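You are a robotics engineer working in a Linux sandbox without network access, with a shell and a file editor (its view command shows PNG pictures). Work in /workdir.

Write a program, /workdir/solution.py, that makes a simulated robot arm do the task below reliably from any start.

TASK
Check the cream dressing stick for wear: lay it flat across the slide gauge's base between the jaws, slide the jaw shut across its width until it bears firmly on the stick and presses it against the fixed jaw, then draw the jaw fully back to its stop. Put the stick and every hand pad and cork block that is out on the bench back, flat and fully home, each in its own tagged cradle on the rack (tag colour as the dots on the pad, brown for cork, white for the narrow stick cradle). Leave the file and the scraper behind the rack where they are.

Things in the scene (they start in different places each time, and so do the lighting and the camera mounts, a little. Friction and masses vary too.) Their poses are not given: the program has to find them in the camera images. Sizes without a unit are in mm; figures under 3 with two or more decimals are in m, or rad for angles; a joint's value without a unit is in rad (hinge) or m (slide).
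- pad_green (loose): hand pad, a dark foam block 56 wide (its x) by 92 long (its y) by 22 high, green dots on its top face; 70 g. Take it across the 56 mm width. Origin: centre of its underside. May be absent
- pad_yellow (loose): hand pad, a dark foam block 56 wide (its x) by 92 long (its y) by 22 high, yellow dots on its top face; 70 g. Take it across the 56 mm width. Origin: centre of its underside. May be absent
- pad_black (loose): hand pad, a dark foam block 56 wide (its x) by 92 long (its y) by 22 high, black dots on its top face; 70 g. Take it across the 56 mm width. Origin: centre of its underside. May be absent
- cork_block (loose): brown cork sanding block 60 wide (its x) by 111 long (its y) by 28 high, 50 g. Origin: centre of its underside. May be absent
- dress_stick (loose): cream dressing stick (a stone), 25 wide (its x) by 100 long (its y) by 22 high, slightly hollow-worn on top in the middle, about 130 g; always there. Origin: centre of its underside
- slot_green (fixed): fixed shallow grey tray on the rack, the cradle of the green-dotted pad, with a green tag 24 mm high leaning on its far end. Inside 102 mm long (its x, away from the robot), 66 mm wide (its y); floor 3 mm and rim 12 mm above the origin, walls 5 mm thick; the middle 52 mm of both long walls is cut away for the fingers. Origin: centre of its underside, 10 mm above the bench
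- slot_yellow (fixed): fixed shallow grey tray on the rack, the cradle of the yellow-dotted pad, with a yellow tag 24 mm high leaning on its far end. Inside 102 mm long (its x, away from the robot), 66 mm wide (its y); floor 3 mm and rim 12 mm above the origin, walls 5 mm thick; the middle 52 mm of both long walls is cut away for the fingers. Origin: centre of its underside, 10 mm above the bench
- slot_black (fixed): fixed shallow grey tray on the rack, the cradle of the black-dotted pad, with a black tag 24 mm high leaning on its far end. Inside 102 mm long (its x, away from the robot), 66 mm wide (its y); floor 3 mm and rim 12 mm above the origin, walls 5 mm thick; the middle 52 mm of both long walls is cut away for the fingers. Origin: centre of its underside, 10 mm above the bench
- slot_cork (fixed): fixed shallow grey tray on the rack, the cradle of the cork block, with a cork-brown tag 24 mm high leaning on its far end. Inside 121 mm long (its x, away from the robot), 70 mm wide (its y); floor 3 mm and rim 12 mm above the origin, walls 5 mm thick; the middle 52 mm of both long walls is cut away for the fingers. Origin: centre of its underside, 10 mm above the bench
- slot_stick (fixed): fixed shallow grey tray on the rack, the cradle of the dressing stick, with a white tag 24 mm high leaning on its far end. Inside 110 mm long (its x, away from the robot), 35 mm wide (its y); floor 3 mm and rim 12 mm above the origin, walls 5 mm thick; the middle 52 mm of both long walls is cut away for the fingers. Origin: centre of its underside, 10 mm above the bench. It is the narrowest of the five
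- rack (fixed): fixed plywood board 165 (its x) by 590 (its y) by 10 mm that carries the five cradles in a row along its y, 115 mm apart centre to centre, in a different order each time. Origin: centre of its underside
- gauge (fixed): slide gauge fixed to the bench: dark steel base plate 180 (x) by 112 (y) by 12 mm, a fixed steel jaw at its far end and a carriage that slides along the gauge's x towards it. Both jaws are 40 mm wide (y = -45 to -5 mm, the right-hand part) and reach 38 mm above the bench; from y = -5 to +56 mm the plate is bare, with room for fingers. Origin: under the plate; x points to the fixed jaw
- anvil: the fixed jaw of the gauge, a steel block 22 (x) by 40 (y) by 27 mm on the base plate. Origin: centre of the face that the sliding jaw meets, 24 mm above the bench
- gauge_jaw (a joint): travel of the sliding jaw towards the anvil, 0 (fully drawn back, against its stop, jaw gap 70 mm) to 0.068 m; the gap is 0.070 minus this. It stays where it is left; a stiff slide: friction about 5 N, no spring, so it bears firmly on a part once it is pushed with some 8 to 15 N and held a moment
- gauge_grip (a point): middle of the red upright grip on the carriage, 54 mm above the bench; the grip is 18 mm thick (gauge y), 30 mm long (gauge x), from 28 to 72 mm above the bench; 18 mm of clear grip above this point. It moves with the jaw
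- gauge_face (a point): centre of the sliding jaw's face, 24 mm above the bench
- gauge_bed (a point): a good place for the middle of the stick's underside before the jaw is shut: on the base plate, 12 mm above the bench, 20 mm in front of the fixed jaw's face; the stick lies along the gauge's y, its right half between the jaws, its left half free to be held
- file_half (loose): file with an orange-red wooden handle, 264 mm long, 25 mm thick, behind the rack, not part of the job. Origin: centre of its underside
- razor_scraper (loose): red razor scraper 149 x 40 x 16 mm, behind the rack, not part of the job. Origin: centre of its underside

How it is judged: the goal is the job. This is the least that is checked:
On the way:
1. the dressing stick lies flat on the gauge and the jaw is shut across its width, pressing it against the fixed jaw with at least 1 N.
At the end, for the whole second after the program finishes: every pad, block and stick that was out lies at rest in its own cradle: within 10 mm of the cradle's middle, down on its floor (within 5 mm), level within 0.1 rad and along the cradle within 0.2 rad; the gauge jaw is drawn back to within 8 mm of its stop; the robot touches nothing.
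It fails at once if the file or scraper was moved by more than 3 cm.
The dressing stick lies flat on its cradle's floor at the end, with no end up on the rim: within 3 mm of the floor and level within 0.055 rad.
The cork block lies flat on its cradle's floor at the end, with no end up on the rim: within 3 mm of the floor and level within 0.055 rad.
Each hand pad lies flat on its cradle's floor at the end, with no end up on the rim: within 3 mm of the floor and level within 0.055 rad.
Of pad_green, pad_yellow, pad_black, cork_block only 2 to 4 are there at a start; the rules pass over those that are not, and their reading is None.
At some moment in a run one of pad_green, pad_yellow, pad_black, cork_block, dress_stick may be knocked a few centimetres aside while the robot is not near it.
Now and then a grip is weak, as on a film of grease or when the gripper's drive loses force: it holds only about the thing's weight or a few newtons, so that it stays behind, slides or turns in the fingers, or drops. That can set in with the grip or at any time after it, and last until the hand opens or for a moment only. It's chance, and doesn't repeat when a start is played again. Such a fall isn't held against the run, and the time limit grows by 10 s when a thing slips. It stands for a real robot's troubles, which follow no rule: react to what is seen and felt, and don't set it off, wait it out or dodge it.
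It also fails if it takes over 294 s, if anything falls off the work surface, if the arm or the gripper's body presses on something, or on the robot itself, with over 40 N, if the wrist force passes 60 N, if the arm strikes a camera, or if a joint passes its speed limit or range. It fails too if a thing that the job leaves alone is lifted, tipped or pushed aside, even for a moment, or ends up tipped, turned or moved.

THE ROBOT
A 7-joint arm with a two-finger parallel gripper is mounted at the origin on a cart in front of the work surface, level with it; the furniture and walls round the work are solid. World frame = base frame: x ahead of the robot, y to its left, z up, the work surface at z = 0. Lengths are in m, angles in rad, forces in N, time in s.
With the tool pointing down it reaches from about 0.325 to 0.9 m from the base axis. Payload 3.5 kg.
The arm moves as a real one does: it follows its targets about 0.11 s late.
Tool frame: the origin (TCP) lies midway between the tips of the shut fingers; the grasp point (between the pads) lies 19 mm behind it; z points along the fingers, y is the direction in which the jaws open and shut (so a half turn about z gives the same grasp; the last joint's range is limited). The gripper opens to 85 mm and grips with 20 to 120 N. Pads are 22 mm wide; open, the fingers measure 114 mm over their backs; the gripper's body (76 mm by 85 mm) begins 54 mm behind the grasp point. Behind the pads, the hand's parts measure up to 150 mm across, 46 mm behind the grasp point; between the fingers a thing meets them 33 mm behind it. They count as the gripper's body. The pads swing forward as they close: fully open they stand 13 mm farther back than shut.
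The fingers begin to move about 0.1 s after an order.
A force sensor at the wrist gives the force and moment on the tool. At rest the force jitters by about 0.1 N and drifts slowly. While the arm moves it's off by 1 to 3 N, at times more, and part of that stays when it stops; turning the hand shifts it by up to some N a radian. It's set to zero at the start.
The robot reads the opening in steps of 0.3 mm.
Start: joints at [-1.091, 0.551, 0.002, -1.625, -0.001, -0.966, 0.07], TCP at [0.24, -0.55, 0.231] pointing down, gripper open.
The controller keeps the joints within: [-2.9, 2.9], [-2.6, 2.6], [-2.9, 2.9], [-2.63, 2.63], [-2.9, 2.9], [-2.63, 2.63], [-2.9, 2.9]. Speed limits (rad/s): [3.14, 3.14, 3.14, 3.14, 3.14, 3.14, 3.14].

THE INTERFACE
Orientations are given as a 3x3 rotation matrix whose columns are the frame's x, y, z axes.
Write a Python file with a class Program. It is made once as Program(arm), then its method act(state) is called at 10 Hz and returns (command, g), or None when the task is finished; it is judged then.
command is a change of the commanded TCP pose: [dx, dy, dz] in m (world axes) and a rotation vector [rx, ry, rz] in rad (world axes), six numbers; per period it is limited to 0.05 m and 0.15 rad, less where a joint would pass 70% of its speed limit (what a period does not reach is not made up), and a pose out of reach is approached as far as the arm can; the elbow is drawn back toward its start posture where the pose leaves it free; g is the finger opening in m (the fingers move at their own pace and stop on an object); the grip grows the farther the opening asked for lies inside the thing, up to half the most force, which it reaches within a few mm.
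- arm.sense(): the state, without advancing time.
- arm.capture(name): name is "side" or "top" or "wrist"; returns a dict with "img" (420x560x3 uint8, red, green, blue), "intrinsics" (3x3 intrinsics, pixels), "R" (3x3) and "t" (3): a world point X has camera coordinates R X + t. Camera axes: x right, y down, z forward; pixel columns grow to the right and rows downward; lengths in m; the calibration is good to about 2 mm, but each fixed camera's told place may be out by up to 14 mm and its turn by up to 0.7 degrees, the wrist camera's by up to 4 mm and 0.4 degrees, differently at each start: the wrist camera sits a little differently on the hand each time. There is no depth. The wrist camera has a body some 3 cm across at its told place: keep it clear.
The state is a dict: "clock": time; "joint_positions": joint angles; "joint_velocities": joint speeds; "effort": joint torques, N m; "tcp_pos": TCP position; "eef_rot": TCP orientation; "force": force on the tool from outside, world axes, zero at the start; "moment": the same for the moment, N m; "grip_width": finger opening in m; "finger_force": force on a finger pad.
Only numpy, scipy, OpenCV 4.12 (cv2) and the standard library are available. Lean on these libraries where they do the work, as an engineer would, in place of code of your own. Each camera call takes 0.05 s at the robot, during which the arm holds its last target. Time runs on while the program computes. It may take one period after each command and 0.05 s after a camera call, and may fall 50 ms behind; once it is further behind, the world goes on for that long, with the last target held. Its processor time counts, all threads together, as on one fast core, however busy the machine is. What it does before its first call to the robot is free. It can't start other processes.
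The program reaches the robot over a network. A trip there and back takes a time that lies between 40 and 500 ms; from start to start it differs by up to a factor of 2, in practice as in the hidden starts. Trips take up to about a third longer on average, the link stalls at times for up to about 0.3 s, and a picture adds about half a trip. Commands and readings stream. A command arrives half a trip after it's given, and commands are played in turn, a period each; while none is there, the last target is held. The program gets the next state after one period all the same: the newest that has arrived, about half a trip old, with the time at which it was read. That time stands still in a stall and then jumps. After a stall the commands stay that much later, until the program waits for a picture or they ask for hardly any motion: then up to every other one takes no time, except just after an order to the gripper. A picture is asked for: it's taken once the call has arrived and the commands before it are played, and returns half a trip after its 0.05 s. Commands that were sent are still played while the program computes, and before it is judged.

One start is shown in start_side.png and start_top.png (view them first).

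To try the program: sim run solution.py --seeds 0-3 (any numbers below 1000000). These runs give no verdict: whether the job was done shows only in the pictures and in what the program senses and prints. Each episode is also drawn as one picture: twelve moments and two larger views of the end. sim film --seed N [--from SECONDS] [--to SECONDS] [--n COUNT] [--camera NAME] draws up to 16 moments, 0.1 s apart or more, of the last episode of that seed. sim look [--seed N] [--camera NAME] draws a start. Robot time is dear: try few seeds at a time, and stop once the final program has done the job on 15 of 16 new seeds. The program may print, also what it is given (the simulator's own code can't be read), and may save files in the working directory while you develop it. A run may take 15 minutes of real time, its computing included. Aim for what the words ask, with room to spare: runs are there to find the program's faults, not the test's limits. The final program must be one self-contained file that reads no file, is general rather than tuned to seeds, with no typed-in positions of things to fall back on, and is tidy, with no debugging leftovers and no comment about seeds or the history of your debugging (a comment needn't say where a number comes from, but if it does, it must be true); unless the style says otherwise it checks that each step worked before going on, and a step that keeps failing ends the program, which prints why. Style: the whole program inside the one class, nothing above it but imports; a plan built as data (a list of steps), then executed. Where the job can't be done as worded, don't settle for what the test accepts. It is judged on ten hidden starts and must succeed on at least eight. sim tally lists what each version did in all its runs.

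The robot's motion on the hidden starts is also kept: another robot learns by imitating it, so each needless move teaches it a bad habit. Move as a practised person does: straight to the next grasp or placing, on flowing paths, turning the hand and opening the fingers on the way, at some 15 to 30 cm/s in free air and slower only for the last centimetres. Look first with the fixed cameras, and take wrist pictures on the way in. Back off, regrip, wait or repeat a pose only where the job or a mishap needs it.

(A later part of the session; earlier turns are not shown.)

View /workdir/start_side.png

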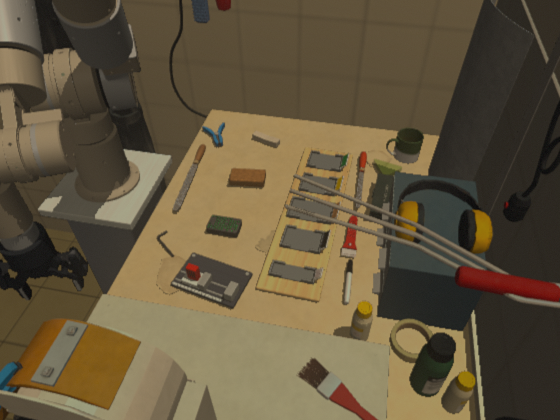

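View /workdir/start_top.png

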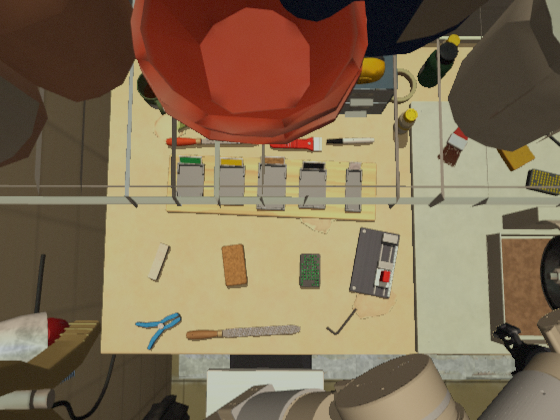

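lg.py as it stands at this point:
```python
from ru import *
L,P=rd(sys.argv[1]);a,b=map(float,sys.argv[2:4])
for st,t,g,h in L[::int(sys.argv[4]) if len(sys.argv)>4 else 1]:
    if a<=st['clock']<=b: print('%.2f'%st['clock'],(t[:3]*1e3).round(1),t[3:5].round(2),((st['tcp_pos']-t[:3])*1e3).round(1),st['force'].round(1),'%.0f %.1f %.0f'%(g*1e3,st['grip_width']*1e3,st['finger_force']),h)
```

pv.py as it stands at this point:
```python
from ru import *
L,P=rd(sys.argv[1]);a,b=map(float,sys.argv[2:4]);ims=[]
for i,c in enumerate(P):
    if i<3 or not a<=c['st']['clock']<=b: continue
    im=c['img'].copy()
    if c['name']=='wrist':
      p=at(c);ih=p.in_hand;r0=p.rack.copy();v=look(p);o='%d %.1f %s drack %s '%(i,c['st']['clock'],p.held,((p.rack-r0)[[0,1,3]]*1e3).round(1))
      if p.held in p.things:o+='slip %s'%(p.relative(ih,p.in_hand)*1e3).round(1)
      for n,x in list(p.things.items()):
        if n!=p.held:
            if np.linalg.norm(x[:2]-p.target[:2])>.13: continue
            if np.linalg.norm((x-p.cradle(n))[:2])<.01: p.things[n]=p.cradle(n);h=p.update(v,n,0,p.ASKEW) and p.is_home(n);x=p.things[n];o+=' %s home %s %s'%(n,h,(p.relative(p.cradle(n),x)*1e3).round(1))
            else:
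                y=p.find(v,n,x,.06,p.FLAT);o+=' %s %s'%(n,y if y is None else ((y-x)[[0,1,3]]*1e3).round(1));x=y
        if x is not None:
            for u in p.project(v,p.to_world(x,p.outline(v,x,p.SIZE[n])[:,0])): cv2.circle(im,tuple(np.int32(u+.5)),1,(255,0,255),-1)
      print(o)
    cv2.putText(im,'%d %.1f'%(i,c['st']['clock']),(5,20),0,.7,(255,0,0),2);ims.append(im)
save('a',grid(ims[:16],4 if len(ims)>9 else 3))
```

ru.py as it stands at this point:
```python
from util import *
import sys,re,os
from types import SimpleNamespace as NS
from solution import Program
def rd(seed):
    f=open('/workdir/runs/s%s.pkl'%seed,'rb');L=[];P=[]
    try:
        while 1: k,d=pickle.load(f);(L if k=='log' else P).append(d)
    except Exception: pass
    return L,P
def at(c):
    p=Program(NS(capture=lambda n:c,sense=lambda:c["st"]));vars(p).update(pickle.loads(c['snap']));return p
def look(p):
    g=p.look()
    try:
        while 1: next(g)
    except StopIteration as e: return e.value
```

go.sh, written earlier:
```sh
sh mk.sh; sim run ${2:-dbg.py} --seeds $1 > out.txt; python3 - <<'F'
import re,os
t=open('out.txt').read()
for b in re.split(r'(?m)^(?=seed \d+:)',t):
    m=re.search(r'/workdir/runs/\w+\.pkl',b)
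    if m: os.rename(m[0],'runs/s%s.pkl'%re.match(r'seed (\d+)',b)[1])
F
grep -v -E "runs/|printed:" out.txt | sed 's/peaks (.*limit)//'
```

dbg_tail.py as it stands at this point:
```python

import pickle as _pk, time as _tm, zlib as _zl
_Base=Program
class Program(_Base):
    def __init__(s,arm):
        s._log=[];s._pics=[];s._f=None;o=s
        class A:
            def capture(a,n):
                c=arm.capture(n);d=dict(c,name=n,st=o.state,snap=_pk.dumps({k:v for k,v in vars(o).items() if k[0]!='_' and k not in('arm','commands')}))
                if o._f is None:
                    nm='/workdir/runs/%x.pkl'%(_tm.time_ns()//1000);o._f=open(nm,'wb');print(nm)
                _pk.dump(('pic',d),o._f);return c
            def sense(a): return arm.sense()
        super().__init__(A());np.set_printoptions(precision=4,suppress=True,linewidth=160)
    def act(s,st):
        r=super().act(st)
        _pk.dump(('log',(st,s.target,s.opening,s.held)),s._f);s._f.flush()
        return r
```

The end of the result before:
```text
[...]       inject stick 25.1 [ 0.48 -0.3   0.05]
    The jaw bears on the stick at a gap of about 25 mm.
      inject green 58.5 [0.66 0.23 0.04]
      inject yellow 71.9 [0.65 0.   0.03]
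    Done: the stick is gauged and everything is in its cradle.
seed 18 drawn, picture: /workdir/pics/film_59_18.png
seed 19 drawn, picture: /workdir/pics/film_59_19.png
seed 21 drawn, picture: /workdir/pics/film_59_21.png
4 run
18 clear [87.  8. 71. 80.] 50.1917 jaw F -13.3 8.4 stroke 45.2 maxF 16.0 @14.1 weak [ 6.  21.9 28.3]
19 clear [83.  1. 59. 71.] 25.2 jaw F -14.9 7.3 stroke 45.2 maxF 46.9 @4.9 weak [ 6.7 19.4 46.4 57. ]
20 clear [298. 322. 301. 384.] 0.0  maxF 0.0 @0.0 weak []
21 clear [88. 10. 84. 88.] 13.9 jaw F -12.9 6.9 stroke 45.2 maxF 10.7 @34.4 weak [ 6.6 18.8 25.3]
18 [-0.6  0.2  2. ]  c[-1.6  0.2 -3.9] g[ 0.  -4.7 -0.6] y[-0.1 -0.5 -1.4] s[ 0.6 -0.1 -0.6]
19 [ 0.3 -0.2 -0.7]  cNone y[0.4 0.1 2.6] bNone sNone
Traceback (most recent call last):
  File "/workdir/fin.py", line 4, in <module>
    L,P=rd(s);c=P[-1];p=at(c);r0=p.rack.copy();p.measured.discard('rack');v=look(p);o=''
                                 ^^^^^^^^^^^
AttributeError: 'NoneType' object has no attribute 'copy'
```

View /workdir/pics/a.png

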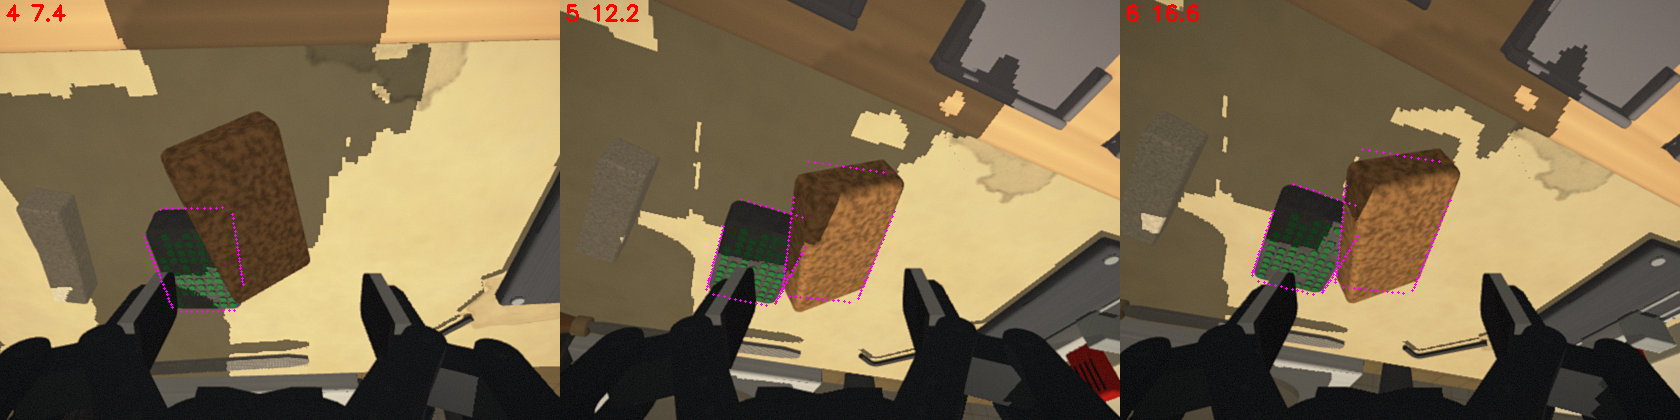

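```bash
cd /workdir && export OMP_NUM_THREADS=1; cp runs/s19.pkl runs/s19a.pkl; python3 lg.py 19 4.3 5.3; python3 pv.py 19 46 66; cp pics/a.png pics/b.png; python3 lg.py 19 61 65 3; cat > cap.py <<'E'
import pickle,time
class Program:
    def __init__(s,a): s.a=a
    def act(s,st):
        nm='/workdir/runs/%x.pkl'%(time.time_ns()//1000);f=open(nm,'wb');print(nm)
        for n in ('wrist','top','side'): pickle.dump(('pic',dict(s.a.capture(n),name=n,st=st)),f)
        f.close()
E
sh go.sh 22-69 cap.py >/dev/null; cat > ov.py <<'E'
from ru import *
from multiprocessing import Pool
np.set_printoptions(precision=2,suppress=True,linewidth=220)
def f(s):
    P={c['name']:c for c in rd(s)[1][:3]};p=Program(NS(capture=lambda n:P[n]));p.state=P['top']['st'];o=p.search;S=[]
    def se(*a,**k): r=o(*a,**k);S.append(r[1]);return r
    p.search=se;p.view('wrist');im=cv2.resize(P['top']['img'],None,fx=2,fy=2);e=''
    try:
        p.overview();v=p.view('top')
        for n,x in list(p.things.items())+[(n,p.cradle(n)) for n in p.SIZE]+[('+',p.grip_pose(p.travel))]:
            cv2.putText(im,n[0].upper(),tuple(np.int32(p.project(v,x[:3])*2+[-6,6])),0,.55,(255,0,255),2)
    except p.Mishap as m: e=str(m);v=p.view('top')
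    u=np.int32(p.project(v,p.lattice([.33,.77],[-.39,.37],[0]))*2).clip(0);im=cv2.resize(im[u[:,1].min():u[:,1].max(),u[:,0].min():u[:,0].max()],(480,300));cv2.putText(im,str(s),(5,20),0,.7,(255,0,0),2)
    return im,'%s %s cal %s %s'%(s,np.array(S),not np.allclose(p.mount_error,np.eye(4)),e)
if __name__=='__main__':
    R=Pool(4).map(f,range(int(sys.argv[1]),int(sys.argv[2])))
    for r in R: print(r[1])
    for k in range(0,len(R),20): save('ov%d'%(k//20),grid([r[0] for r in R[k:k+20]],4))
E
python3 ov.py 10 70
```

View /workdir/pics/b.png

View /workdir/pics/ov0.png

```text
4.38 [ 401.7 -131.    -1.5] [0.1 0. ] [-1.   0.5  4.2] [-0.7  0.  -0.4] 76 76.1 0 None
4.47 [ 401.7 -131.    -1.5] [0.1 0. ] [-0.2  0.4  1.6] [-0.8  0.5 -0. ] 56 76.1 0 None
4.57 [ 401.7 -131.    -1.5] [0.1 0. ] [0.2 0.2 0.8] [-0.6  0.1 -0.1] 56 76.1 0 None
4.67 [ 401.7 -131.    -1.5] [0.1 0. ] [0.7 0.  0.9] [-0.5  0.1 -0.3] 48 73.5 0 None
4.77 [ 401.7 -131.    -1.5] [0.1 0. ] [ 1.  -0.   0.9] [-0.6  0.   0. ] 48 60.7 0 None
4.87 [ 401.7 -131.    -1.5] [0.1 0. ] [ 1.  -0.1  1. ] [-0.9  8.  46.2] 48 55.2 52 None
4.97 [ 401.7 -131.     0.8] [0.1 0. ] [ 1.2 -0.1 -1.1] [ 0.7  2.4 13.9] 48 55.0 66 yellow
5.08 [ 401.7 -131.     7.3] [0.1 0. ] [ 1.2 -0.1 -7.6] [-0.3  1.6 11.2] 48 55.0 66 yellow
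5.17 [ 401.7 -131.    18. ] [0.1 0. ] [  1.2  -0.1 -18.3] [ 0.8 -0.6  0.5] 48 55.0 64 yellow
5.28 [ 401.7 -131.    31. ] [0.1 0. ] [ -0.9   0.4 -28.9] [-0.8  0.1 -1.2] 48 55.0 64 yellow
17 47.6 None drack [-1.   1.9  2.9]  yellow home True [  1.2   0.3  -0.3  -1.3 -10.7  -0.2] stick [ 20.   61.4 501.7]
18 48.7 None drack [ 1.   0.7 -2.3]  yellow home True [ 0.6  0.2  0.3  5.1 -7.8 13.5] stick None
19 49.9 None drack [ 0.6  0.4 -3.1]  yellow home True [ 0.4  0.1 -0.2 -0.1 13.   9.1] stick [-0.6 -0.3 41.2]
20 51.3 None drack [ 0.2 -0.8  1. ]  yellow home True [ 0.2  0.1  0.4  2.3 -5.5  2.2] stick None
21 55.7 stick drack [-1.   0.4 -1.5] slip [  0.4   1.2  -6.2   0.  420.    0. ] yellow home True [ 1.1  0.3  0.3  6.7 -7.9  3.1]
22 58.2 None drack [-0.4  0.1  3.2]  yellow home True [ 0.6  0.2  0.2  3.3 -8.2  6.8] stick home False [   5.   -11.5    6.    -0.2 -149.9 -446.8]
23 59.1 None drack [ 0.2  0.1 -2.1]  yellow home True [ 0.8 -0.  -0.2  4.2 -5.5  1.1] stick [ 0.9 12.5 10.8]
24 63.0 stick drack [ 0.2 -0.1  0.6] slip [-0.1  0.5  0.   0.   0.   0. ] yellow home True [ 0.4  0.1  0.   4.1 -5.4  0.2]
25 65.2 None drack [ 0.3  0.  -0.8]  yellow home True [ 0.6  0.3  0.2  4.7 -8.3  4.8] stick home False [   1.4  -11.4    6.7    2.8 -133.9 -439.1]
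26 66.0 None drack [-0.1  0.  -0.2]  yellow home True [ 0.9  0.  -0.2  4.6 -7.7  2.1] stick [  1.   10.5 -12.4]
61.15 [654.5 -98.6  22.1] [-0.05 -0.04] [0.1 0.1 0.3] [-0.3 -0.1 -0.3] 33 39.9 0 None
61.44 [654.5 -98.6  22.1] [-0.05 -0.04] [0.1 0.2 0. ] [-0.2 -0.1 -0.1] 24 31.6 0 None
61.75 [654.5 -98.6  22.1] [-0.05 -0.04] [0.1 0.1 0.2] [-0.4 -0.1  0. ] 17 24.8 0 None
62.05 [654.5 -98.6  22.1] [-0.05 -0.04] [0.6 0.1 0.6] [-0.8  0.6  0.4] 17 20.3 63 None
62.35 [654.4 -98.6  41.6] [-0.05 -0.04] [  0.3   0.2 -18.8] [-0.1 -0.3 -1.6] 17 20.3 63 stick
62.65 [649.6 -97.4  59.5] [-0.06 -0.  ] [  3.5  -1.  -14.7] [-1.1 -0.3 -1.6] 17 20.3 63 stick
62.95 [649.5 -97.5  57.9] [-0.06 -0.  ] [1.1 0.2 2.6] [-0.4 -0.2 -1.8] 17 20.3 63 stick
63.42 [649.7 -98.   37.5] [-0.06 -0.  ] [ 0.2  0.6 20.3] [-0.2 -0.  -1.2] 17 20.3 63 stick
63.73 [649.7 -98.   20.7] [-0.06 -0.  ] [-0.3  0.2 14.5] [-0.2 -0.3 -1.8] 17 20.3 63 stick
64.02 [649.7 -98.   24. ] [-0.06 -0.  ] [-1.1 -0.  -1.6] [-8.9  5.9 45.3] 41 20.3 69 None
64.33 [649.7 -98.   26.3] [-0.06 -0.  ] [ 0.6  0.1 -2.4] [-0.1  0.   0.1] 41 37.4 0 None
64.62 [649.7 -98.   56.5] [-0.06 -0.  ] [ -0.5   0.3 -28.9] [-0.6  0.2 -1. ] 41 40.9 0 None
64.92 [649.7 -98.   79.7] [-0.06 -0.  ] [  0.5  -0.1 -18.8] [ 0.1 -0.3 -0.3] 41 40.9 0 None
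10 [0.64 0.75 0.62 0.64 0.91 0.89 0.87 0.68 0.88] cal True 
11 [0.67 0.75 0.63 0.63 0.91 0.94 0.91 0.91 0.82] cal True 
12 [0.66 0.74 0.62 0.69 0.9  0.91 0.91 0.9  0.86] cal True 
13 [0.72 0.69 0.61 0.62 0.89 0.89 0.89 0.24 0.86 0.22] cal True 
14 [0.67 0.8  0.58 0.8  0.92 0.9  0.85 0.81 0.86] cal True 
15 [0.69 0.72 0.58 0.73 0.89 0.5  0.23 0.23 0.89 0.22 0.22] cal True 
16 [0.67 0.77 0.62 0.78 0.91 0.91 0.89 0.24 0.86 0.23] cal True 
17 [0.71 0.73 0.63 0.72 0.88 0.91 0.76 0.24 0.84 0.23] cal True 
18 [0.67 0.78 0.59 0.64 0.9  0.92 0.9  0.36 0.87 0.23] cal True 
19 [0.68 0.72 0.61 0.71 0.88 0.89 0.82 0.34 0.85 0.23] cal True 
20 [0.72 0.25] cal True the rack or the gauge is not in sight
21 [0.69 0.77 0.61 0.78 0.88 0.9  0.88 0.84 0.86] cal True 
22 [0.67 0.75 0.61 0.64 0.92 0.91 0.88 0.88 0.89] cal True 
23 [0.7  0.74 0.62 0.7  0.9  0.93 0.91 0.23 0.86 0.21] cal True 
24 [0.63 0.67 0.62 0.83 0.22 0.9  0.71 0.22 0.86 0.28 0.25] cal True 
25 [0.69 0.74 0.63 0.69 0.9  0.87 0.87 0.84 0.86] cal True 
26 [0.7  0.75 0.61 0.77 0.9  0.94 0.91 0.88 0.77] cal True 
27 [0.65 0.77 0.59 0.77 0.91 0.94 0.91 0.89 0.89] cal True 
28 [0.66 0.75 0.62 0.69 0.9  0.92 0.92 0.92 0.89] cal True 
29 [0.6  0.74 0.6  0.67 0.92 0.92 0.9  0.23 0.88 0.26] cal True 
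30 [0.68 0.77 0.63 0.7  0.22 0.9  0.88 0.24 0.87 0.23 0.23] cal True 
31 [0.67 0.77 0.63 0.7  0.92 0.93 0.91 0.24 0.88 0.23] cal True 
32 [0.65 0.73 0.62 0.7  0.93 0.92 0.81 0.76 0.89] cal True 
33 [0.72 0.79 0.63 0.71 0.22 0.91 0.85 0.23 0.87 0.26 0.23] cal True 
34 [0.76 0.7  0.64 0.7  0.87 0.77 0.23 0.23 0.87 0.23 0.23] cal True 
35 [0.62 0.74 0.6  0.73 0.21 0.88 0.43 0.43 0.86 0.22 0.64 0.32] cal True 
36 [0.66 0.75 0.6  0.68 0.91 0.92 0.84 0.78 0.85] cal True 
37 [0.72 0.74 0.63 0.71 0.92 0.89 0.25 0.25 0.86 0.22 0.22] cal True 
38 [0.69 0.74 0.65 0.72 0.23 0.9  0.86 0.84 0.89 0.24] cal True 
39 [0.7  0.74 0.61 0.68 0.92 0.93 0.91 0.88 0.85] cal True 
40 [0.66 0.74 0.59 0.74 0.22 0.87 0.86 0.24 0.81 0.23 0.23] cal True 
41 [0.71 0.72 0.63 0.65 0.9  0.9  0.23 0.23 0.87 0.22 0.22] cal True 
42 [0.67 0.78 0.59 0.76 0.9  0.86 0.75 0.24 0.84 0.24] cal True 
43 [0.75 0.77 0.63 0.74 0.22 0.93 0.9  0.24 0.75 0.26 0.23] cal True 
44 [0.66 0.79 0.67 0.71 0.89 0.91 0.9  0.23 0.85 0.21] cal True 
45 [0.66 0.78 0.62 0.72 0.9  0.93 0.89 0.89 0.87] cal True 
46 [0.66 0.69 0.64 0.72 0.25 0.91 0.9  0.84 0.53 0.24] cal True the stick or the gauge's grip is not in sight
47 [0.67 0.74 0.59 0.78 0.9  0.92 0.32 0.32 0.85 0.23 0.23] cal True 
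48 [0.69 0.79 0.62 0.74 0.89 0.9  0.89 0.23 0.88 0.23] cal True 
49 [0.69 0.76 0.63 0.73 0.91 0.92 0.22 0.22 0.86 0.21 0.21] cal True 
50 [0.72 0.73 0.57 0.71 0.92 0.93 0.91 0.24 0.88 0.23] cal True 
51 [0.67 0.89 0.59 0.84 0.91 0.89 0.81 0.25 0.88 0.24] cal True 
52 [0.67 0.76 0.61 0.74 0.21 0.93 0.92 0.9  0.82 0.26] cal True 
53 [0.67 0.74 0.57 0.63 0.91 0.91 0.89 0.88 0.87] cal True 
54 [0.68 0.72 0.61 0.72 0.88 0.85 0.53 0.24 0.86 0.22] cal True 
55 [0.69 0.75 0.61 0.7  0.22 0.92 0.89 0.27 0.86 0.22 0.23] cal True 
56 [0.64 0.77 0.61 0.71 0.93 0.91 0.91 0.23 0.88 0.23] cal True 
57 [0.66 0.78 0.61 0.66 0.91 0.88 0.23 0.23 0.87 0.23 0.23] cal True 
58 [0.75 0.7  0.62 0.83 0.22 0.73 0.66 0.24 0.88 0.23 0.23] cal True the stick or the gauge's grip is not in sight
59 [0.68 0.77 0.63 0.71 0.92 0.9  0.88 0.24 0.84 0.23] cal True 
60 [0.64 0.77 0.62 0.77 0.9  0.86 0.24 0.24 0.81 0.23 0.23] cal True 
61 [0.68 0.75 0.62 0.71 0.93 0.93 0.92 0.91 0.88] cal True 
62 [0.61 0.78 0.6  0.74 0.23 0.9  0.9  0.89 0.83 0.25] cal True 
63 [0.66 0.75 0.56 0.7  0.21 0.94 0.89 0.8  0.87 0.23] cal True 
64 [0.64 0.74 0.65 0.73 0.91 0.91 0.87 0.26 0.88 0.22] cal True 
65 [0.57 0.76 0.63 0.72 0.23 0.95 0.89 0.23 0.86 0.25 0.22] cal True 
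66 [0.75 0.74 0.62 0.75 0.92 0.92 0.88 0.23 0.84 0.22] cal True 
67 [0.71 0.76 0.64 0.71 0.91 0.9  0.88 0.88 0.85] cal True 
68 [0.69 0.74 0.6  0.69 0.89 0.8  0.24 0.24 0.8  0.23 0.23] cal True 
69 [0.7  0.75 0.6  0.71 0.87 0.89 0.87 0.25 0.85 0.67] cal True
```

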